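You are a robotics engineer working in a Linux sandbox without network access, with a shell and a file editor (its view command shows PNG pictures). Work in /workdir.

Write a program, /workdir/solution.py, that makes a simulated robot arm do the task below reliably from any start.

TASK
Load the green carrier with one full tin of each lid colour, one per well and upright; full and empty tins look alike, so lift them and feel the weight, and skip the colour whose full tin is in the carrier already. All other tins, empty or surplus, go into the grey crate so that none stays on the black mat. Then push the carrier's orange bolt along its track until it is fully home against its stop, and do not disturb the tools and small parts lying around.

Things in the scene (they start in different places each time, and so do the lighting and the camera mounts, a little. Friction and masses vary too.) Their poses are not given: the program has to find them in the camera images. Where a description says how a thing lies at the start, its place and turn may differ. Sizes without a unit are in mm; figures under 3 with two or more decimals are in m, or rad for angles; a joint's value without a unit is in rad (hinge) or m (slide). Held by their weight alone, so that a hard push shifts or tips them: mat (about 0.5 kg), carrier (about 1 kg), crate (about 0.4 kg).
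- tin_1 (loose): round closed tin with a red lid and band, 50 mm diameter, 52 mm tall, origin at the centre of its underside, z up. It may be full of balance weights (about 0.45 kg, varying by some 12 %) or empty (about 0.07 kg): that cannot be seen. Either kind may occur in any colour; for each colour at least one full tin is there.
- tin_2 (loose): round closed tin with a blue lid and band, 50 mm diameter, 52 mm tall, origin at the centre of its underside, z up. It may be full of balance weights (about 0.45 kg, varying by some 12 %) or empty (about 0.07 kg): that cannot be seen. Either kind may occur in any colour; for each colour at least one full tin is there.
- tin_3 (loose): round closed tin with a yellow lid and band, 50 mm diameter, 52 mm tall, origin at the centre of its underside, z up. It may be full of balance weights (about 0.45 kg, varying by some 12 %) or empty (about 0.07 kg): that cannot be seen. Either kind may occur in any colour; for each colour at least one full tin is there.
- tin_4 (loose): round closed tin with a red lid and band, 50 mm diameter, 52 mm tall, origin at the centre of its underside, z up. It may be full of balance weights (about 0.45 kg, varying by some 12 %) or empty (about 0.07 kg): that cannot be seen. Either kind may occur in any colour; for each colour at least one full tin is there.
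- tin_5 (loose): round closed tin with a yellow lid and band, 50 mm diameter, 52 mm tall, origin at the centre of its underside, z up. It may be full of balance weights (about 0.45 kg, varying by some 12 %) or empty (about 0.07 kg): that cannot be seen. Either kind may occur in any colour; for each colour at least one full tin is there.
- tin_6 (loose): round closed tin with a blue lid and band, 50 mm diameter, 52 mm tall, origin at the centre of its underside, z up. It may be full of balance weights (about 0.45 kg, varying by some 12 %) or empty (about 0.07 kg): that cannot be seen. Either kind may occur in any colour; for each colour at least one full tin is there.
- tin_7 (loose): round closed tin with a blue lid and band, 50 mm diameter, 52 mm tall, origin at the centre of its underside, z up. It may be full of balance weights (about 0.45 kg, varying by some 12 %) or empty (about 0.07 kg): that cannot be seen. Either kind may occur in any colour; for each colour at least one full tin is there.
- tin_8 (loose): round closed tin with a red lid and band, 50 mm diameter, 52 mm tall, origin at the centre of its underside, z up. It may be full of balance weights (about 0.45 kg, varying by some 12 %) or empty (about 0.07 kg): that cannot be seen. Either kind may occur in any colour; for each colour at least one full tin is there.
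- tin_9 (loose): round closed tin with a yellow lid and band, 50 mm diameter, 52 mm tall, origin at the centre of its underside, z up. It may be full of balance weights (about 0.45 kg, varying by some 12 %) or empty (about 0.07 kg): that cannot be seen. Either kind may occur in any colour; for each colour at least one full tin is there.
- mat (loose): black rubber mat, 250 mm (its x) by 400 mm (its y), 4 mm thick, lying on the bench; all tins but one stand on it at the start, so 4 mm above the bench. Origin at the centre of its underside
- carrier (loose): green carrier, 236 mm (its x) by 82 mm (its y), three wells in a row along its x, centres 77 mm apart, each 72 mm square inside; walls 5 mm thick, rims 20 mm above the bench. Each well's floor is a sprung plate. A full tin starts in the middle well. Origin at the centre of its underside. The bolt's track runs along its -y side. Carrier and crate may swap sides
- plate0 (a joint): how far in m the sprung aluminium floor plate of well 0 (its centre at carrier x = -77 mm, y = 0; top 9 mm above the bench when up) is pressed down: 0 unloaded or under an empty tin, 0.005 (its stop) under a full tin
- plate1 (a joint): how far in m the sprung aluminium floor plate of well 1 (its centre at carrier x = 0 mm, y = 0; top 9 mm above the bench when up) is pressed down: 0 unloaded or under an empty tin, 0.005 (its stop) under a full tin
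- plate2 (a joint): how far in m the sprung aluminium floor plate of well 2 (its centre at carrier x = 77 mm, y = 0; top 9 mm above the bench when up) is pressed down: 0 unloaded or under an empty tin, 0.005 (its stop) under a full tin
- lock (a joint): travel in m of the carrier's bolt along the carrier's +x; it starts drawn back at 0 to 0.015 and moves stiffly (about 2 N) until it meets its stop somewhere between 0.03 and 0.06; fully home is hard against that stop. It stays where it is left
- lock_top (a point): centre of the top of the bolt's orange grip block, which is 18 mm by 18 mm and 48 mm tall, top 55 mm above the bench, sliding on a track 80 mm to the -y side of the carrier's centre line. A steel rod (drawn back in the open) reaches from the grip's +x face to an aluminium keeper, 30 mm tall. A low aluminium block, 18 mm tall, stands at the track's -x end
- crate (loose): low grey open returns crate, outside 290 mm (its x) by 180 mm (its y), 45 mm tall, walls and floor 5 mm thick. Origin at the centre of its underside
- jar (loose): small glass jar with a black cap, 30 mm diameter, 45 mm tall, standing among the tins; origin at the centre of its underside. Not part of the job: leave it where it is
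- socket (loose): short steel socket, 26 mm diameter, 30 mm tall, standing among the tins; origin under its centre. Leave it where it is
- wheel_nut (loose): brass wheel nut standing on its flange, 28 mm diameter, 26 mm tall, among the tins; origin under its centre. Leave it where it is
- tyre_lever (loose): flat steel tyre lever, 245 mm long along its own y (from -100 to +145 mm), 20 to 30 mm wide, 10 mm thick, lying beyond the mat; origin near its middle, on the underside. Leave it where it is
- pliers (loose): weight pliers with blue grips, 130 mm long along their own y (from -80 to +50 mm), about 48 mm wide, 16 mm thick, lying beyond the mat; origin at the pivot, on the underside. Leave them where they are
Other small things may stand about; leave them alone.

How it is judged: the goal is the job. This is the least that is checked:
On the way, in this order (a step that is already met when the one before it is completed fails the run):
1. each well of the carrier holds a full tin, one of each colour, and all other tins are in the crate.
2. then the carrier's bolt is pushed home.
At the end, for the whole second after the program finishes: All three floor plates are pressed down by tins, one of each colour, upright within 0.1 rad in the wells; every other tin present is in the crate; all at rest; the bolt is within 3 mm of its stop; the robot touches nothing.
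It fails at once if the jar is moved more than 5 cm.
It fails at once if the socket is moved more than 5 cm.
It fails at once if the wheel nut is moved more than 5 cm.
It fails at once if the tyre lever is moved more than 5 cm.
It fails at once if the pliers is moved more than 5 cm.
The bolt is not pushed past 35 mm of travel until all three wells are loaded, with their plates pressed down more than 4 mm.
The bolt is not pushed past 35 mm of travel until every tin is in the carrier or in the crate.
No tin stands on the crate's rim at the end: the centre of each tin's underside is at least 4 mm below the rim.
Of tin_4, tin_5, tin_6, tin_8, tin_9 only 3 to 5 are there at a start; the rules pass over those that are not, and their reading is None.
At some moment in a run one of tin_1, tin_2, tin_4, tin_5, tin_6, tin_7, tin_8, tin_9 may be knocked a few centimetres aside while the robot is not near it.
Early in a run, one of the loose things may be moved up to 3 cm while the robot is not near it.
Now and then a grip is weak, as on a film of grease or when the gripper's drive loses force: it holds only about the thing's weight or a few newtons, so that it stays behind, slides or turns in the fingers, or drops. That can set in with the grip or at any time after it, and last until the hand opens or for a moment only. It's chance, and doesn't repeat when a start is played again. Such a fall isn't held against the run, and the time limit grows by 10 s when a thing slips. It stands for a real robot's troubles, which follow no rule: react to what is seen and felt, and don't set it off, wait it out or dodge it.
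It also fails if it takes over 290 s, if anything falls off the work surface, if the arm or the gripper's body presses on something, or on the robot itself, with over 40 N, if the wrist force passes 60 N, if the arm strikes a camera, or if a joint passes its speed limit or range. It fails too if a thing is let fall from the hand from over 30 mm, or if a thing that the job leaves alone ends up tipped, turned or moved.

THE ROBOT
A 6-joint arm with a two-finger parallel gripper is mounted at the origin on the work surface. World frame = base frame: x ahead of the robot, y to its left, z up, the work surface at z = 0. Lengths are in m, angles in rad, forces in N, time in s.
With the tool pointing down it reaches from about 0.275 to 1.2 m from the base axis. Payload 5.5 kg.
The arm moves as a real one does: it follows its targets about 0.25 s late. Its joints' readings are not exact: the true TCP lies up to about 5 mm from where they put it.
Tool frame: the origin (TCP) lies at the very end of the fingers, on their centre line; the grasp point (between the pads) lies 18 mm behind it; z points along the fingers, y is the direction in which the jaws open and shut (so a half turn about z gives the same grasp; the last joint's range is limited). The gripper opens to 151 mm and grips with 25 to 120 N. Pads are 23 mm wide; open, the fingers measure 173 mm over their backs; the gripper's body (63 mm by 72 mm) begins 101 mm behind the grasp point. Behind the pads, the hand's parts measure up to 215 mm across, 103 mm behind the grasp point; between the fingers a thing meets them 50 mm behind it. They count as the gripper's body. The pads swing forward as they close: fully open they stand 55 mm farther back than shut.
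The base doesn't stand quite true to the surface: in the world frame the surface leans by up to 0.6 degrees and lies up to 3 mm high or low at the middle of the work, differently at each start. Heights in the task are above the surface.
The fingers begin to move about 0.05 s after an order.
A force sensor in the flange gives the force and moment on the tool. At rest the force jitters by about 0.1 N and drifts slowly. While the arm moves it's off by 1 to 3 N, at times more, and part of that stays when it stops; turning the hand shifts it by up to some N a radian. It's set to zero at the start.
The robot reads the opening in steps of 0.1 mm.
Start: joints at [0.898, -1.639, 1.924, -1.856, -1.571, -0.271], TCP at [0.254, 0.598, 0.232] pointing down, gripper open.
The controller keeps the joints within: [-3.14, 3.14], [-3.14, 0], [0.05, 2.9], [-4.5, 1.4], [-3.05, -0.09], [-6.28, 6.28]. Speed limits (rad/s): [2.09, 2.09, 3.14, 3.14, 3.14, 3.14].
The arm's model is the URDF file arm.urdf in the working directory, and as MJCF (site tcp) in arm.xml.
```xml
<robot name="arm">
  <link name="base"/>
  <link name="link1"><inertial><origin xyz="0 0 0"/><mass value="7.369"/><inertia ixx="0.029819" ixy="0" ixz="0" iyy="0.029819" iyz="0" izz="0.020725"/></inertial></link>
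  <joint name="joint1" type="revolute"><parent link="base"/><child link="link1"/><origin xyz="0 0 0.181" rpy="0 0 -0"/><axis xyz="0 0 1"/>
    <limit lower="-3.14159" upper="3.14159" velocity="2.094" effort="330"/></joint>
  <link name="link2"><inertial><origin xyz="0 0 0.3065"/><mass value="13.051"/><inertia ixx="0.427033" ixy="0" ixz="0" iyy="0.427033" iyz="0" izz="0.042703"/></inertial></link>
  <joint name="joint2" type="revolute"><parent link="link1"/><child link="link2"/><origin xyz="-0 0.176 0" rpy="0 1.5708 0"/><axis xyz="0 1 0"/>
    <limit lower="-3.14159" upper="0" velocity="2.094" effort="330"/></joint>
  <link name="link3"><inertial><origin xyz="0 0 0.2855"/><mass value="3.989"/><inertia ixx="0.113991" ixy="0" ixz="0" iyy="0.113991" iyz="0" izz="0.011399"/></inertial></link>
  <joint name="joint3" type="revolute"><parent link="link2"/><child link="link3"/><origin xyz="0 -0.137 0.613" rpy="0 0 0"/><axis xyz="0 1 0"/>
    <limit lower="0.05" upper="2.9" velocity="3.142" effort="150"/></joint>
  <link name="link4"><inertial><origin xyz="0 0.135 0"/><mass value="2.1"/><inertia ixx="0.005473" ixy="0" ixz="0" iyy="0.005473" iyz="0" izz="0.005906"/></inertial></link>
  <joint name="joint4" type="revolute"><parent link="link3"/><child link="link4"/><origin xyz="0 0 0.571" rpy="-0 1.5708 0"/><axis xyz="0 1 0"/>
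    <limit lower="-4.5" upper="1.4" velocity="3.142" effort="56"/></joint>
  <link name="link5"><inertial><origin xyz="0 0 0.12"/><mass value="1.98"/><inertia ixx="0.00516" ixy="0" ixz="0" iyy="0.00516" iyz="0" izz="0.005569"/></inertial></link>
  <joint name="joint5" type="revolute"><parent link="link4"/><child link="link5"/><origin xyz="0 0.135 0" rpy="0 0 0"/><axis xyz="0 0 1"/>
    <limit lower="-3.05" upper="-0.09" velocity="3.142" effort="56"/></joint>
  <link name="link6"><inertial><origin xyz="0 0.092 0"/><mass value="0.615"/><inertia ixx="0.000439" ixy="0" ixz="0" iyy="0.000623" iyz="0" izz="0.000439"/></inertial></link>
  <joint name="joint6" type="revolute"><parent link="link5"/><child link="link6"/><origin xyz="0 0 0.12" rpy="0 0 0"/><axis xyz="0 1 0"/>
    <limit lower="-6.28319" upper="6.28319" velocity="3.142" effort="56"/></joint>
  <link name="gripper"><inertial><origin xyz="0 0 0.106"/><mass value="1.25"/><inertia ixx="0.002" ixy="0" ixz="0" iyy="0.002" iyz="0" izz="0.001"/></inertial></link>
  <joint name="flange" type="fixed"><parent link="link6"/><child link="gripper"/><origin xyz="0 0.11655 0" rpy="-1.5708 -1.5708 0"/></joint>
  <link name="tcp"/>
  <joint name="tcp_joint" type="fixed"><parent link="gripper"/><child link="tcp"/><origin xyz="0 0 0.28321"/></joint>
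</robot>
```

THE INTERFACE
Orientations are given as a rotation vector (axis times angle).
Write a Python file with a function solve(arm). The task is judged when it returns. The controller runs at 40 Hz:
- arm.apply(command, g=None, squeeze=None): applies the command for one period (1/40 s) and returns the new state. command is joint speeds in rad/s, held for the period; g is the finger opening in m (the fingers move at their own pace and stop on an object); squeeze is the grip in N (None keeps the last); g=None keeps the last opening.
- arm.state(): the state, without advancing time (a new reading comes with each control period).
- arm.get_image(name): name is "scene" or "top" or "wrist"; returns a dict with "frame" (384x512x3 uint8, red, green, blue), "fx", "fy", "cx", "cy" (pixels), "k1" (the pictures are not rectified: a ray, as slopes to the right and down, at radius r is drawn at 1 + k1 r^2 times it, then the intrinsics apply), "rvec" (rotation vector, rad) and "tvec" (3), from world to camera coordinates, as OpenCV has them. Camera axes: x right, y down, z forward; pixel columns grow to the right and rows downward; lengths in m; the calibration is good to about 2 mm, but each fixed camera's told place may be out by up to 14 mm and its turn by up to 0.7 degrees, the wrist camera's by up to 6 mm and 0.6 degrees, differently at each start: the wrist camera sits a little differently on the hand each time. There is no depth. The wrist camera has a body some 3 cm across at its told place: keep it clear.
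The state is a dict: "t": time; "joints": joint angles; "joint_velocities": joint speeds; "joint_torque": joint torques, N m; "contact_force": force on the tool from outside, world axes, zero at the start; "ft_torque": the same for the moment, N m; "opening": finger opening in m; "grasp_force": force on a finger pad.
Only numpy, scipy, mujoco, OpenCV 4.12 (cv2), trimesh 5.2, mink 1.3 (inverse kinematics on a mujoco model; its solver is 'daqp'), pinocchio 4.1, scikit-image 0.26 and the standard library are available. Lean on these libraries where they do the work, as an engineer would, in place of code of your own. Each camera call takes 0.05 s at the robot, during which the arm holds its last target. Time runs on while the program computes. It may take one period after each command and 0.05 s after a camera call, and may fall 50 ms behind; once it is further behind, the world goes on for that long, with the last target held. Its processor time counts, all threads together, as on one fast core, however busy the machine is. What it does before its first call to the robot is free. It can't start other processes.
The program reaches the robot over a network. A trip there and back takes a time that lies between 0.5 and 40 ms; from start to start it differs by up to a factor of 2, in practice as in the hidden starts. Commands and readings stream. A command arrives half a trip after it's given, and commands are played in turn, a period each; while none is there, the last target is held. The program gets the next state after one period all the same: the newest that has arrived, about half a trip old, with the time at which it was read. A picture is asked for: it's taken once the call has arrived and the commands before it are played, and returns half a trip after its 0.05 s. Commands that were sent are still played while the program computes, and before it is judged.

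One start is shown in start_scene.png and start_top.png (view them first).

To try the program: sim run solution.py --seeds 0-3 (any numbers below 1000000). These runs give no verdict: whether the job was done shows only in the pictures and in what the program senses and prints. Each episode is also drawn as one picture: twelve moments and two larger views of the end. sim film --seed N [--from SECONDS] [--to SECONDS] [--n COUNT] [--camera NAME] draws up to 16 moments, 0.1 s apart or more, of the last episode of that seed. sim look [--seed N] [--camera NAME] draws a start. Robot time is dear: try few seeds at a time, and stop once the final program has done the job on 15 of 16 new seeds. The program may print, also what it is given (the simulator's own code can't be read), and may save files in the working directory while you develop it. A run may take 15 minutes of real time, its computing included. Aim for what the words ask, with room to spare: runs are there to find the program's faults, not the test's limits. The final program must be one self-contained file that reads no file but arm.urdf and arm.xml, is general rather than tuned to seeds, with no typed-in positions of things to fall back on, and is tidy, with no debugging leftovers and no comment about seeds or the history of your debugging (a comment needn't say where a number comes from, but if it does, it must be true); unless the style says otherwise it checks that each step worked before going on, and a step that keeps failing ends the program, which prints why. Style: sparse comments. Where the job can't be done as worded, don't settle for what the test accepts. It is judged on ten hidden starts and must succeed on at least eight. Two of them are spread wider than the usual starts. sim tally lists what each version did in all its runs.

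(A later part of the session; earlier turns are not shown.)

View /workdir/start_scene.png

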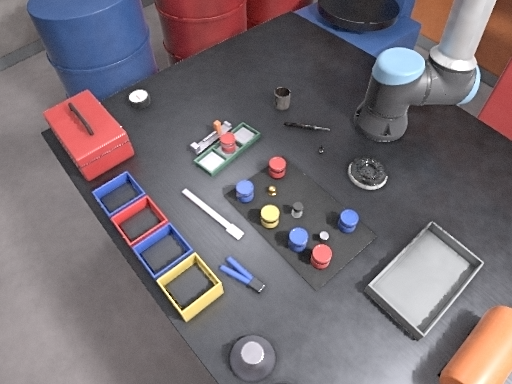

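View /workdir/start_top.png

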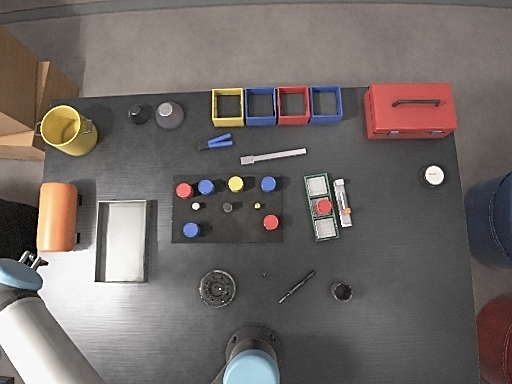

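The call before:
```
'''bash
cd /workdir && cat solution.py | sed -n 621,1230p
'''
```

```text
                reason = trouble
                self.rise()
        raise Failure(f"{step.__name__} keeps failing: {reason}")

    # -------- poses

    def pose(self, xy, height, yaw, tilt=0.0):
        return np.append(self.wrist.point(xy, height), (yaw, tilt))

    def yaws(self, yaw, period):
        """The yaws that differ from this one by whole periods, nearest to the hand's first."""
        current = self.robot.pose[3]
        options = yaw + period * (round((current - yaw) / period) + np.arange(-18, 19))
        return sorted(options[abs(options) < MAX_YAW], key=lambda option: abs(option - current))

    def eye_pose(self, xy, height, yaw):
        return self.pose(xy, height, yaw) - np.append(orientation(yaw, 0) @ self.eye_offset, (0, 0))

    def rise(self):
        pose = self.robot.pose.copy()
        pose[2] = max(pose[2], self.wrist.point(pose[:2], TRAVEL_H)[2])
        self.robot.move(pose, speed=0.15, limit=np.inf, tolerance=0.02)
        if pose[4]:
            self.robot.move(np.append(pose[:4], 0), tolerance=0.02)

    # -------- looking

    def picture(self):
        robot, joints = self.robot, self.robot.joints
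        return View(robot.arm.get_image("wrist"), self.wrist, 160 if robot.holding else 183,
                    lambda correction: robot.forward(joints + correction))

    def overview(self):
        return View(self.robot.arm.get_image("top"), self.top)

    def look(self, xy, height, yaw):
        """Picture from above xy, with the hand at this yaw or half a turn from it."""
        poses = [self.eye_pose(xy, height, option) for option in self.yaws(yaw, np.pi)]
        self.robot.move(max(poses, key=lambda p: min(norm(p[:2]), MIN_REACH)), tolerance=0.002)
        view = self.picture()
        self.update_tins(view)
        return view

    def find_tins(self, view):
        """Upright tins, and tipped ones too where a tin is not accounted for."""
        centre, half = view.eye[:2], 0.7 * view.eye[2]
        seen = find_upright(view, centre, half)

        def unexplained():
            return [t for t in self.tins + self.lost if view.shows_well(t.xy)
                    and all(t.colour != s.colour or norm(t.xy - s.xy) > 0.015 for s in seen)]

        colours = set(self.missing()) | {t.colour for t in unexplained() + self.lost}
        for blob in find_blobs(view, centre, half, 0.0007, seen) if colours else []:
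            if blob.colour in colours and view.shows_well(blob.xy):
                tin, score = fit_tipped(view, blob, seen)
                if score > 0.87 and all(norm(tin.xy - s.xy) > 1.6 * TIN_R for s in seen):
                    seen.append(tin)
        rest = unexplained()
        tin = rest and find_inverted(view, {t.colour for t in rest}, [t.xy for t in rest], seen)
        return seen + [tin] if tin else seen

    def update_tins(self, view):
        seen, in_view = self.find_tins(view), [view.shows_well(t.xy) for t in self.tins]
        cost = np.array([[min(norm(t.xy - s.xy), 0.08) if t.colour == s.colour else 0.08
                          for s in seen] for t in self.tins]).reshape(len(self.tins), len(seen))
        pairs = {i: j for i, j in zip(*linear_sum_assignment(cost))
                 if cost[i, j] < (0.08 if in_view[i] else 0.048)}
        for i, j in pairs.items():
            self.tins[i].xy, self.tins[i].tip = seen[j].xy, seen[j].tip
            self.tins[i].heading = seen[j].heading
        self.lost += [t for i, t in enumerate(self.tins) if in_view[i] and i not in pairs]
        self.tins = [t for t in self.tins if t not in self.lost]
        for tin in (s for j, s in enumerate(seen) if j not in pairs.values()):
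            former = min((t for t in self.lost if t.colour == tin.colour),
                         key=lambda t: norm(t.xy - tin.xy), default=None)
            if former:
                self.lost.remove(former)
                tin.weight, tin.seat, tin.tries = former.weight, former.seat, former.tries
            self.tins.append(tin)

    def inspect(self, box):
        aim, height = ((0, -0.03), 0.43) if box is self.carrier else ((0, 0), FAR_EYE)
        for _ in range(3):
            view = self.look(box.world(aim), height, box.pose[2] + np.pi / 2)
            pose, score = refine_box(view, box)
            if score < 0.25:
                break
            shift, box.pose = norm(pose[:2] - box.pose[:2]), pose
            if shift < 0.025:
                if box is self.carrier:
                    self.check_carrier(view)
                return
        raise Retry(f"cannot make out the {box.name}")

    def check_carrier(self, view):
        for tin in self.loaded().values():
            if not self.in_well(tin) or norm(self.carrier.local(tin.xy) - tin.seat) > 0.005:
                self.log(f"the {tin.colour} tin has shifted in the carrier")
                tin.seat = None
        bolt = find_bolt(view, self.carrier)
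        if bolt is None:
            raise Retry("cannot make out the bolt")
        self.bolt = bolt

    def survey(self):
        top = self.overview()
        for box in (self.carrier, self.crate):
            box.pose, score = search_box(top, box)
            if score < (0.08 if box.colour else 0.35):
                raise Retry(f"cannot find the {box.name}")
        track = grid((0, TRACK_Y), (0.06, 0.02), 0.003)
        orange = [top.sample("orange", top.pixel(self.carrier.world(side * track), 0.04)).max()
                  for side in (1, -1)]
        self.carrier.pose[2] += np.pi * np.argmax(orange)

        lids = [t for t in find_blobs(top, *SEARCH, 0.001, max_aspect=1.7)
                if not self.carrier.contains(t.xy, 0.02)]
        if len(lids) < 4:
            raise Retry("cannot find the tins")
        middle = np.median([t.xy for t in lids], 0)
        lids = [t for t in lids if norm(t.xy - middle) < 0.34]
        centre, size, angle = cv2.minAreaRect(np.float32([t.xy for t in lids]))
        angle = np.radians(angle) + np.pi / 2 * (size[0] > size[1])
        self.mat = Box("mat", (min(size) / 2, max(size) / 2), FLOOR,
                       pose=np.append(centre, self.yaws(angle, np.pi)[0]))
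        self.scenery = [b.xy for b in find_blobs(top, *SEARCH, 0.0008)
                        if all(norm(b.xy - t.xy) > 0.01 for t in lids)]
        return lids

    def study_mat(self):
        """Calibrates the wrist camera on the tins, then finds them and the small parts."""
        self.wrist, yaw, views = Calibration(), self.mat.pose[2], []
        for quarter, height, along in ((0, 0.53, -0.06), (0, 0.44, 0.06), (1, NEAR_EYE, 0),
                                       (2, 0.44, 0.06), (2, 0.53, -0.03)):
            turn = -np.sign(yaw) * quarter * np.pi / 2
            self.robot.move(self.eye_pose(self.mat.world((0, along)), height, yaw + turn))
            views.append(self.picture())
        for _ in range(2):
            error = calibrate(self.wrist, views)
        if error > 1.2:
            raise Retry("the wrist camera's pictures do not agree with each other")
        self.robot.correction = self.wrist.joints
        for view in views:
            self.update_tins(view)
        return views

    def take_stock(self, top_lids, views):
        offsets = [t.xy - s.xy for t in self.tins for s in top_lids
                   if t.colour == s.colour and norm(t.xy - s.xy) < 0.045]
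        shift = np.median(offsets, 0) if offsets else np.zeros(2)
        self.top.mount[:3] += self.overview().rot @ np.append(shift, 0)
        for box in (self.mat, self.crate, self.carrier):
            box.pose[:2] += shift
        self.scenery = [xy + shift for xy in self.scenery]
        for lid in top_lids:
            if all(norm(lid.xy + shift - t.xy) > 0.02 for t in self.tins):
                self.look(lid.xy + shift, FAR_EYE, self.robot.pose[3])
        for box in (self.crate, self.carrier):
            self.attempt(self.inspect, box)

        first = min(self.tins, key=lambda t: norm(t.xy - self.carrier.pose[:2]))
        if self.in_well(first):
            first.seat = self.carrier.local(first.xy)
        self.census = (Counter(t.colour for t in self.tins)
                       & Counter(t.colour for t in top_lids + [first]))
        self.lost = []
        self.log(f"tins: {dict(self.census)}; loaded already: {list(self.loaded())}")
        for top in PART_TOPS:
            xy, _ = find_circle(views, *top, self.mat.pose[:2], (0.17, 0.23), self.part_may_stand)
            self.parts.append((xy, top))

    def part_may_stand(self, xy):
        taken = np.array([t.xy for t in self.tins] + [place for place, _ in self.parts])
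        room = np.repeat([0.036, 0.02], [len(self.tins), len(self.parts)])
        return ((cdist(xy, taken) > room).all(1) & self.mat.contains(xy, (0.04, 0.1))
                & ~self.crate.contains(xy, 0.025) & ~self.carrier.contains(xy, (0.02, 0.07)))

    def feel_height(self):
        """Touches a lid, since pictures cannot tell how far above the fingertips the camera is."""
        robot, tin = self.robot, self.next_tin()
        if tin is None:
            raise Retry("there is no tin on the mat")
        robot.opening = 0.0
        view = self.look(tin.xy, NEAR_EYE, robot.pose[3])
        if tin not in self.tins or tin.tip:
            raise Retry(f"the {tin.colour} tin is not where it was")
        robot.move(self.pose(tin.xy, LID_H + 0.03, robot.pose[3]), speed=0.25, tolerance=0.02)
        robot.move(self.pose(tin.xy, LID_H + 0.012, robot.pose[3]), speed=0.05, limit=7)
        contact = robot.probe((0, 0, -1), 0.026, 2.5)
        if contact is None:
            raise Retry("the fingers did not reach the lid")
        error = contact[2] - self.wrist.point(tin.xy, LID_H)[2]
        self.wrist.plane[0] += error
        self.wrist.mount[:3] += view.rot @ (0, 0, error)
        self.rise()

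    def recheck_parts(self, view):
        """Where a part seems to have been moved, both places are kept clear from then on."""
        for old, top in self.parts[:len(PART_TOPS)]:
            if norm(old - view.eye[:2]) < 0.12:
                xy, score = find_circle([view], *top, old, 0.04, self.part_may_stand)
                if score > 0.47:
                    self.parts.append((xy, top))

    def search_around(self, xy):
        for yaw in self.robot.pose[3] + np.array([0, np.pi / 2]):
            if self.missing():
                self.look(xy, FAR_EYE + 0.05, yaw)

    def sweep(self):
        """With the arm out of the way, checks every patch of lid colour not accounted for."""
        self.robot.move(np.append(self.home[:3], self.robot.pose[3:]), speed=0.55, tolerance=0.01)
        for blob in find_blobs(self.overview(), *SEARCH, 0.0008, self.tins):
            likely = self.missing() or any(box.contains(blob.xy, 0.15)
                                           for box in (self.mat, self.crate, self.carrier))
            if likely and norm(blob.xy) > 0.26 and all(norm(blob.xy - xy) > 0.025
                                                       for xy in self.scenery):
                self.look(blob.xy, FAR_EYE, np.arctan2(blob.xy[1], blob.xy[0]))

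    # -------- what is where

    def missing(self):
        return self.census - Counter(t.colour for t in self.tins + [self.held] if t)

    def in_well(self, tin):
        offsets = abs(self.carrier.local(tin.xy) - [(x, 0) for x in WELLS]).max(1)
        return offsets.min() < 0.014 and not tin.tip

    def loaded(self):
        return {t.colour: t for t in self.tins if t.seat is not None}

    def wanted(self, tin):
        """Whether the carrier lacks this colour and the tin may be a full one."""
        return tin.colour not in self.loaded() and (tin.weight is None or tin.weight > FULL_WEIGHT)

    def stowed(self, tin):
        return self.crate.contains(tin.xy, -0.02) and not tin.inverted

    def next_tin(self):
        others = [t for t in self.tins if t not in self.loaded().values()]
        loose = [t for t in others if not self.stowed(t)]
        if loose or self.missing():
            return min(loose, default=None, key=lambda t: (
                not self.carrier.contains(t.xy, 0.01), t.tip > 0, t.tries,
                norm(t.xy - self.crate.pose[:2])))
        return min((t for t in others if t.colour not in self.loaded()), default=None,
                   key=lambda t: (not self.wanted(t), t.tries))

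    def obstacles(self, without=None):
        rows = [(*t.xy, TIN_R + 0.008 * (t.tip > 0), LID_H) for t in self.tins if t is not without]
        rows += [(*xy, radius + 0.004, height + 0.004) for xy, (radius, height) in self.parts]
        rows += [(*self.carrier.world(self.bolt), 0.013, BOLT_TOP)]
        rows += [(*self.carrier.world((x, TRACK_Y)), 0.014, 0.03) for x in np.arange(-3, 5) * 0.02]
        for box in (self.crate, self.carrier):
            rows += [(*xy, 0.002, box.rim) for xy in box.world(box.edges[::2, :2])]
        return np.array(rows)

    # -------- planning

    def plan_grasp(self, tin):
        """Height, yaw and opening that keep the hand furthest from everything else."""
        obstacles, height = self.obstacles(tin), FLOOR + GRIP_H
        if 0 < tin.tip < 2.7:
            yaws = self.yaws(tin.heading, np.pi / 2 if abs(tin.tip - np.pi / 2) < 0.3 else np.pi)
            if not self.carrier.contains(tin.xy, 0.03):
                height = tin.centre_height - 0.016
        else:
            yaws = self.yaws(self.robot.pose[3], np.pi / 18)
        for opening, enough in ((OPEN, 0.004), (NARROW, 0.0)):
            gaps = np.array([hand_gap(obstacles, tin.xy, height - SWING, y, opening) for y in yaws])
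            best = np.argmax(np.minimum(gaps, 0.025) - 0.003 * abs(yaws - self.robot.pose[3]))
            if gaps[best] > enough:
                return height, yaws[best], opening
        raise Retry(f"there is no room for the fingers around the {tin.colour} tin")

    def well_spot(self):
        """A free well, and the yaw that puts the camera over the carrier."""
        free = [w for w in range(len(WELLS)) if all(
            norm(t.xy - self.carrier.world((WELLS[w], 0))) > 0.055 for t in self.tins)]
        if not free:
            raise Failure("no well is free")
        spots = [(self.carrier.world((WELLS[w], 0)),
                  self.yaws(self.carrier.pose[2] + np.pi * (w == 2), 2 * np.pi)[0]) for w in free]
        return min(spots, key=lambda spot: abs(spot[1] - self.robot.pose[3]))

    def crate_spot(self):
        """A free place in the crate and the yaw for it, filling from the side away from the mat."""
        obstacles = self.obstacles()
        slots = self.crate.world([(x, y) for x in (-0.078, 0, 0.078) for y in (-0.038, 0.038)])
        others = self.crate.world(grid(0, (0.105, 0.05), 0.007).reshape(-1, 2))
        best = 0.002, None, None
        for spots, turns in ((slots, [np.pi / 2]), (others, [np.pi / 2, 0])):
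            for xy in sorted(spots, key=lambda p: -norm(p - self.mat.pose[:2])):
                room = tin_gap(obstacles, xy)
                for yaw in self.crate.pose[2] + np.array(turns if room > best[0] else []):
                    gap = min(room, hand_gap(obstacles, xy, FLOOR + GRIP_H, yaw, NARROW))
                    if gap > 0.006:
                        return xy, yaw
                    best = max(best, (gap, xy, yaw), key=lambda option: option[0])
        if best[1] is None:
            raise Failure("no room is left in the crate")
        return best[1:]

    def turning_room(self, obstacles, xy, heading):
        """Clearance for the hand leaning either way along this heading."""
        if norm(xy) < 0.42 or abs(unit(heading) @ xy) > 0.6 * norm(xy):
            return -np.inf  # the wrist would come too near the base
        gaps = [hand_gap(obstacles, xy - 0.012 * side * unit(heading), 0.015, heading, OPEN,
                         side * np.pi / 4) for side in (1, -1)]
        return min(*gaps, tin_gap(obstacles, xy) - 0.011)

    def turning_spot(self):
        obstacles = self.obstacles()
        spots = self.mat.world(grid(0, self.mat.half, 0.02).reshape(-1, 2))
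        options = [(xy, np.arctan2(xy[1], xy[0]) + np.pi / 2 + skew)
                   for xy in spots for skew in (0, -0.4, 0.4)]
        return max(options, key=lambda option: min(self.turning_room(obstacles, *option), 0.03)
                   - 0.01 * norm(option[0] - self.robot.pose[:2]))

    def route(self, goal):
        """Two via points that keep the load from passing over tins or near the small parts."""
        start = self.robot.pose[:2]
        tall = [t.xy for t in self.tins] + [self.carrier.world(self.bolt)]
        parts = [xy for xy, _ in self.parts]
        side = turned(goal - start, np.pi / 2) / max(norm(goal - start), 1e-6)

        def cost(vias):
            ends = np.array([start, *vias, goal])
            points = np.linspace(ends[:-1], ends[1:], 16).reshape(-1, 2)
            lengths = np.tile(norm(np.diff(ends, axis=0)) / 16, 16)
            risk = (8 * np.clip((0.07 - cdist(points, tall).min(1)) / 0.02, 0, 1)
                    + 30 * np.clip((0.08 - cdist(points, parts).min(1)) / 0.04, 0, 1) ** 2
                    + 99 * (norm(points) < MIN_REACH))
            return lengths @ (1 + risk)

        options = product(((0.1, 0.5), (0.1, 0.8), (0.3, 0.7), (0.5, 0.85)),
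                          product((0, 0.03, -0.03, 0.06, -0.06, 0.1, -0.1), repeat=2))
        return min((start + np.outer(along, goal - start) + np.outer(across, side)
                    for along, across in options), key=cost)

    # -------- handling

    def lid_edge(self):
        """Where the held tin's lid ends, seen from the camera; it draws in as the tin slides."""
        view, pose = self.picture(), self.robot.pose
        along = np.arange(0.02, -TIN_R - 0.002, -0.0005)
        cells = pose[:2] + turned(np.stack(np.meshgrid(along, [-0.003, 0, 0.003]), -1), pose[3])
        height = pose[2] - self.wrist.point(pose[:2], 0)[2] - GRIP_H + TIN_H
        value = view.sample(self.held.colour, view.pixel(cells, height)).mean(0)
        brightest = np.maximum.accumulate(value)
        ended = (value < 0.5 * brightest) & (brightest > 20)
        return along[ended.argmax()] if ended.any() else along[-1]

    def slide(self):
        """Estimate of how far the held tin has slid down in the fingers."""
        if self.lid_mark is None:
            return 0.012
        return np.clip(2 * (self.lid_edge() - self.lid_mark), 0, 0.035)

    def close_look(self, tin):
        """Looks until the tin's place and the grasp for it stay the same."""
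        yaw = self.plan_grasp(tin)[1] if not tin.tip else self.robot.pose[3]
        for _ in range(3):
            before = tin.xy
            aside = (-0.05, 0, 0.05)[tin.tries % 3] * unit(yaw + np.pi / 2)  # in case of glare
            self.recheck_parts(self.look(tin.xy + aside, NEAR_EYE, yaw))
            if tin not in self.tins:
                raise Retry(f"the {tin.colour} tin is not where it was")
            grasp = self.plan_grasp(tin)
            yaw = grasp[1]
            if norm(tin.xy - before) < 0.008 and abs(np.sin(yaw - self.robot.pose[3])) < 0.6:
                return grasp
        raise Retry(f"the {tin.colour} tin does not stay put")

    def take(self, tin, height):
        self.robot.grip()
        self.tins.remove(tin)
        self.held, self.grip_height, self.lid_mark, tin.seat = tin, height, None, None

    def pick(self, tin, height, yaw, opening):
        robot = self.robot
        robot.opening = opening
        robot.move(self.pose(tin.xy, LID_H + 0.022, yaw), speed=0.25, tolerance=0.003)
        astray = tin.tip or not self.mat.contains(tin.xy, 0.02)
        try:
            if astray:  # things that have not been mapped may stand next to it
                robot.move(self.pose(tin.xy, LID_H, yaw), speed=0.06, limit=8, tolerance=0.003)
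            robot.move(self.pose(tin.xy, height - SWING, yaw), speed=0.012 if astray else 0.06,
                       limit=6 if astray else 8)
        except Retry:
            tips = tin.xy + (opening / 2 + 0.011) * unit(yaw + np.array([np.pi / 2, -np.pi / 2]))
            self.parts += [(xy, (0, LID_H)) for xy in tips]
            raise
        unladen = robot.mean_force()
        self.take(tin, height)
        self.lid_mark = None if tin.tip else self.lid_edge()
        robot.move(self.pose(tin.xy, TRAVEL_H, yaw), speed=0.09, limit=np.inf)
        weight = (unladen - robot.mean_force(12))[2]
        self.log(f"{tin.colour} tin weighs {weight:.1f} N")
        weak = robot.state["grasp_force"] < 0.75 * SQUEEZE or (not tin.tip and self.slide() > 0.006)
        if tin.tries < 4 and (weak or abs(weight - FULL_WEIGHT) < 0.6):
            self.put_down(tin.xy)
            raise Retry("put back: " + ("the grip is slipping" if weak else "unclear weight"))
        tin.weight = weight
        tin.heading -= yaw

    def carry(self, xy, yaw):
        start = self.robot.pose
        points = np.array([start[:2], *self.route(xy), xy])
        covered = np.cumsum(norm(np.diff(points, axis=0)) + 1e-6)
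        yaws = start[3] + (yaw - start[3]) * covered / covered[-1]
        self.robot.move(*(self.pose(p, TRAVEL_H, y) for p, y in zip(points[1:], yaws)),
                        speed=0.22, tolerance=0.002)

    def put_down(self, xy):
        """Lowers the tin until it is carried and lets go; returns whether it went deep enough."""
        robot, tin, slide = self.robot, self.held, self.slide()
        above = robot.pose.copy()
        floor = self.wrist.point(xy, self.grip_height)[2]
        above[2] = floor + slide + 0.008
        robot.move(above, speed=0.07, limit=9, tolerance=0.002)
        contact = robot.probe((0, 0, -1), slide + 0.020, 2.5 + (tin.weight or 4.5))
        robot.fingers(NARROW)
        tin.xy, self.held = xy, None
        self.tins.append(tin)
        self.rise()
        return contact is None or contact[2] - floor < slide + 0.007

    def spot_is_ready(self, box, xy):
        """Whether the box is where it was last seen and no tin has strayed into the spot."""
        view = self.picture()
        pose, _ = refine_box(view, box)
        shift = norm(turned(box.local(xy), pose[2]) + pose[:2] - xy)
        cells = xy + turned(grid(0, (0.032, 0.046), 0.002), self.robot.pose[3])
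        px = view.pixel(cells, LID_H)
        unknown = view.clear(px) & ~view.hidden_by(self.tins, cells, LID_H, 0.005)
        strays = max((view.sample(colour, px)[unknown] > 35).sum() for colour in COLOURS)
        return shift < 0.005 and (box is self.carrier or strays < 20)

    def store(self, box):
        tin = self.held
        for last_try in (False, False, True):
            if box is self.carrier:
                xy, yaw = self.well_spot()
                self.carry(xy, yaw)
            else:  # stop short, with the camera over the spot
                xy, yaw = self.crate_spot()
                yaw += np.pi * (unit(yaw) @ (xy - self.mat.pose[:2]) < 0)
                yaw = self.yaws(yaw, 2 * np.pi)[0]
                self.carry(xy - 0.09 * unit(yaw), yaw)
            if last_try or self.spot_is_ready(box, xy):
                break
            self.inspect(box)
        if box is self.crate:
            self.robot.move(self.pose(xy, TRAVEL_H, yaw), speed=0.25, tolerance=0.002)
        deep_enough = self.put_down(xy)
        self.attempt(self.inspect, box)
        if box is self.carrier and deep_enough and self.in_well(tin):
            tin.seat = box.local(tin.xy)
        if tin not in self.tins or not (tin in self.loaded().values() or self.stowed(tin)):
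            raise Retry(f"the {tin.colour} tin is not properly in the {box.name}")
        self.log(f"{tin.colour} tin is in the {box.name}")

    def deliver(self):
        tin = self.held
        if tin.weight is None:
            self.carry(tin.xy, self.robot.pose[3])
            self.put_down(tin.xy)
        elif tin.inverted or (tin.tip and self.wanted(tin)):
            xy, heading = self.turning_spot()
            self.carry(xy, self.yaws(heading - tin.heading, np.pi)[0])
            self.put_down(xy)
            self.look(xy, NEAR_EYE, self.robot.pose[3])
        else:
            self.store(self.carrier if self.wanted(tin) else self.crate)

    def turn_up(self, tin, heading):
        """Grips a tipped tin with the hand leaning over its lid and turns it a quarter turn up."""
        robot = self.robot
        yaw = self.yaws(heading, np.pi)[0]
        tilt = np.sign(np.cos(yaw - heading)) * min(tin.tip, np.pi / 2) / 2

        def around(height, tilt, depth):
            return self.pose(tin.xy, height, yaw, tilt) + np.append(
                depth * orientation(yaw, tilt)[:, 2], (0, 0))

        robot.opening = OPEN
        robot.move(around(0.11, tilt, 0.016 + SWING), speed=0.25, tolerance=0.003)
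        robot.move(around(tin.centre_height, tilt, 0.016 + SWING), speed=0.05, limit=8)
        self.take(tin, FLOOR + TIN_H / 2 - 0.016 * np.cos(tilt))
        robot.move(around(0.06, tilt, 0.016), speed=0.06, limit=np.inf, tolerance=0.01)
        robot.move(around(0.06, -tilt, 0.016))
        self.put_down(tin.xy)
        self.look(tin.xy, NEAR_EYE, yaw)
        self.log(f"{tin.colour} tin turned")

    def handle(self, tin):
        tin.tries += 1
        self.robot.opening = OPEN
        grasp = self.close_look(tin)
        if self.stowed(tin) and tin.colour in self.loaded():
            return
        if tin.inverted or (tin.tip and tin.weight is not None and self.wanted(tin)):
            across = np.arctan2(tin.xy[1], tin.xy[0]) + np.pi / 2
            heading = tin.heading if tin.tip < 2.7 else across
            if (self.mat.contains(tin.xy, 0.03)
                    and self.turning_room(self.obstacles(tin), tin.xy, heading) > 0.005):
                self.turn_up(tin, heading)
                return
        self.pick(tin, *grasp)
        self.deliver()

    def recover(self):
        robot = self.robot
        if self.held and not robot.holding:
            self.held.xy = robot.position[:2]
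            self.lost.append(self.held)
            self.held = None
        if not robot.holding:
            robot.fingers(max(robot.opening, NARROW))
        self.rise()
        if self.lost and self.missing():
            self.search_around(self.lost[-1].xy)
        else:
            self.look(robot.pose[:2], FAR_EYE, robot.pose[3])

    def sort_tins(self):
        best, setbacks = 0, 0
        while setbacks <= MAX_SETBACKS:
            reason = "handling the tins brings no progress"
            try:
                if self.held:
                    self.deliver()
                elif self.next_tin():
                    self.handle(self.next_tin())
                else:
                    self.sweep()
                    if self.missing():
                        raise Retry(f"cannot find these tins: {dict(self.missing())}")
                    self.inspect(self.carrier)
                    if not self.next_tin() and not self.missing():
                        if len(self.loaded()) == len(WELLS):
                            return
                        raise Retry("the carrier is not fully loaded")
            except Retry as trouble:
                self.log(trouble)
                reason = trouble
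                self.attempt(self.recover)
            done = len(self.loaded()) + sum(self.stowed(t) for t in self.tins)
            best, setbacks = max(best, done), 0 if done > best else setbacks + 1
        raise Failure(reason)

    def push_bolt(self):
        """The carrier slides under little more force than the bolt, so the stop is felt as a
        small lasting rise on the pads, and confirmed by the carrier having given way."""
        robot, carrier, drag = self.robot, self.carrier, self.bolt_drag
        self.bolt_start = self.bolt[0] if self.bolt_start is None else self.bolt_start
        lids = np.mean([t.xy for t in self.loaded().values()], 0)
        yaw, direction, gap = self.yaws(carrier.pose[2], np.pi)[0], unit(carrier.pose[2]), 0.008
        behind = carrier.world((self.bolt[0] - BOLT_HALF - PAD_HALF - gap, TRACK_Y))
        robot.opening = 0.0
        robot.move(self.pose(behind, BOLT_TOP + 0.025, yaw), speed=0.3, tolerance=0.003)
        robot.fingers(0.0)
        robot.move(self.pose(behind, 0.030, yaw), speed=0.05, limit=8)

        def stiffened():
            if robot.state["grasp_force"] > 0.3:
                drag.append(robot.state["grasp_force"])
            return len(drag) > 40 and min(drag[-12:]) > 1.2 * np.median(drag) + 0.05

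        distance = gap + self.bolt_start + BOLT_TRAVEL[1] - self.bolt[0] + 0.004
        contact = robot.probe(np.append(direction, 0), distance, 9.0, stiffened)
        held_fast = contact is not None and bool(drag) and max(drag[-12:]) > 3.5
        del drag[-12:]
        robot.move(robot.pose - np.append(0.005 * direction, (0, 0, 0)), tolerance=0.003)
        self.rise()
        self.inspect(carrier)
        if len(self.loaded()) < len(WELLS):
            raise Failure("a tin has left its well")
        given = (np.mean([t.xy for t in self.loaded().values()], 0) - lids) @ direction
        travel = self.bolt[0] - self.bolt_start
        self.log(f"bolt pushed {1000 * travel:.0f} mm, carrier gave {1000 * given:.1f} mm")
        if travel < BOLT_TRAVEL[0] - 0.003 or not (held_fast or given > 0.0007):
            raise Retry("the bolt is not at its stop")

    def run(self):
        top_lids = self.attempt(self.survey)
        self.take_stock(top_lids, self.attempt(self.study_mat))
        self.attempt(self.feel_height)
        self.sort_tins()
        self.attempt(self.push_bolt)
        self.log("done")


def solve(arm):
    try:
        Job(arm).run()
    except (Failure, Retry) as reason:
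        print("stopped:", reason)
```

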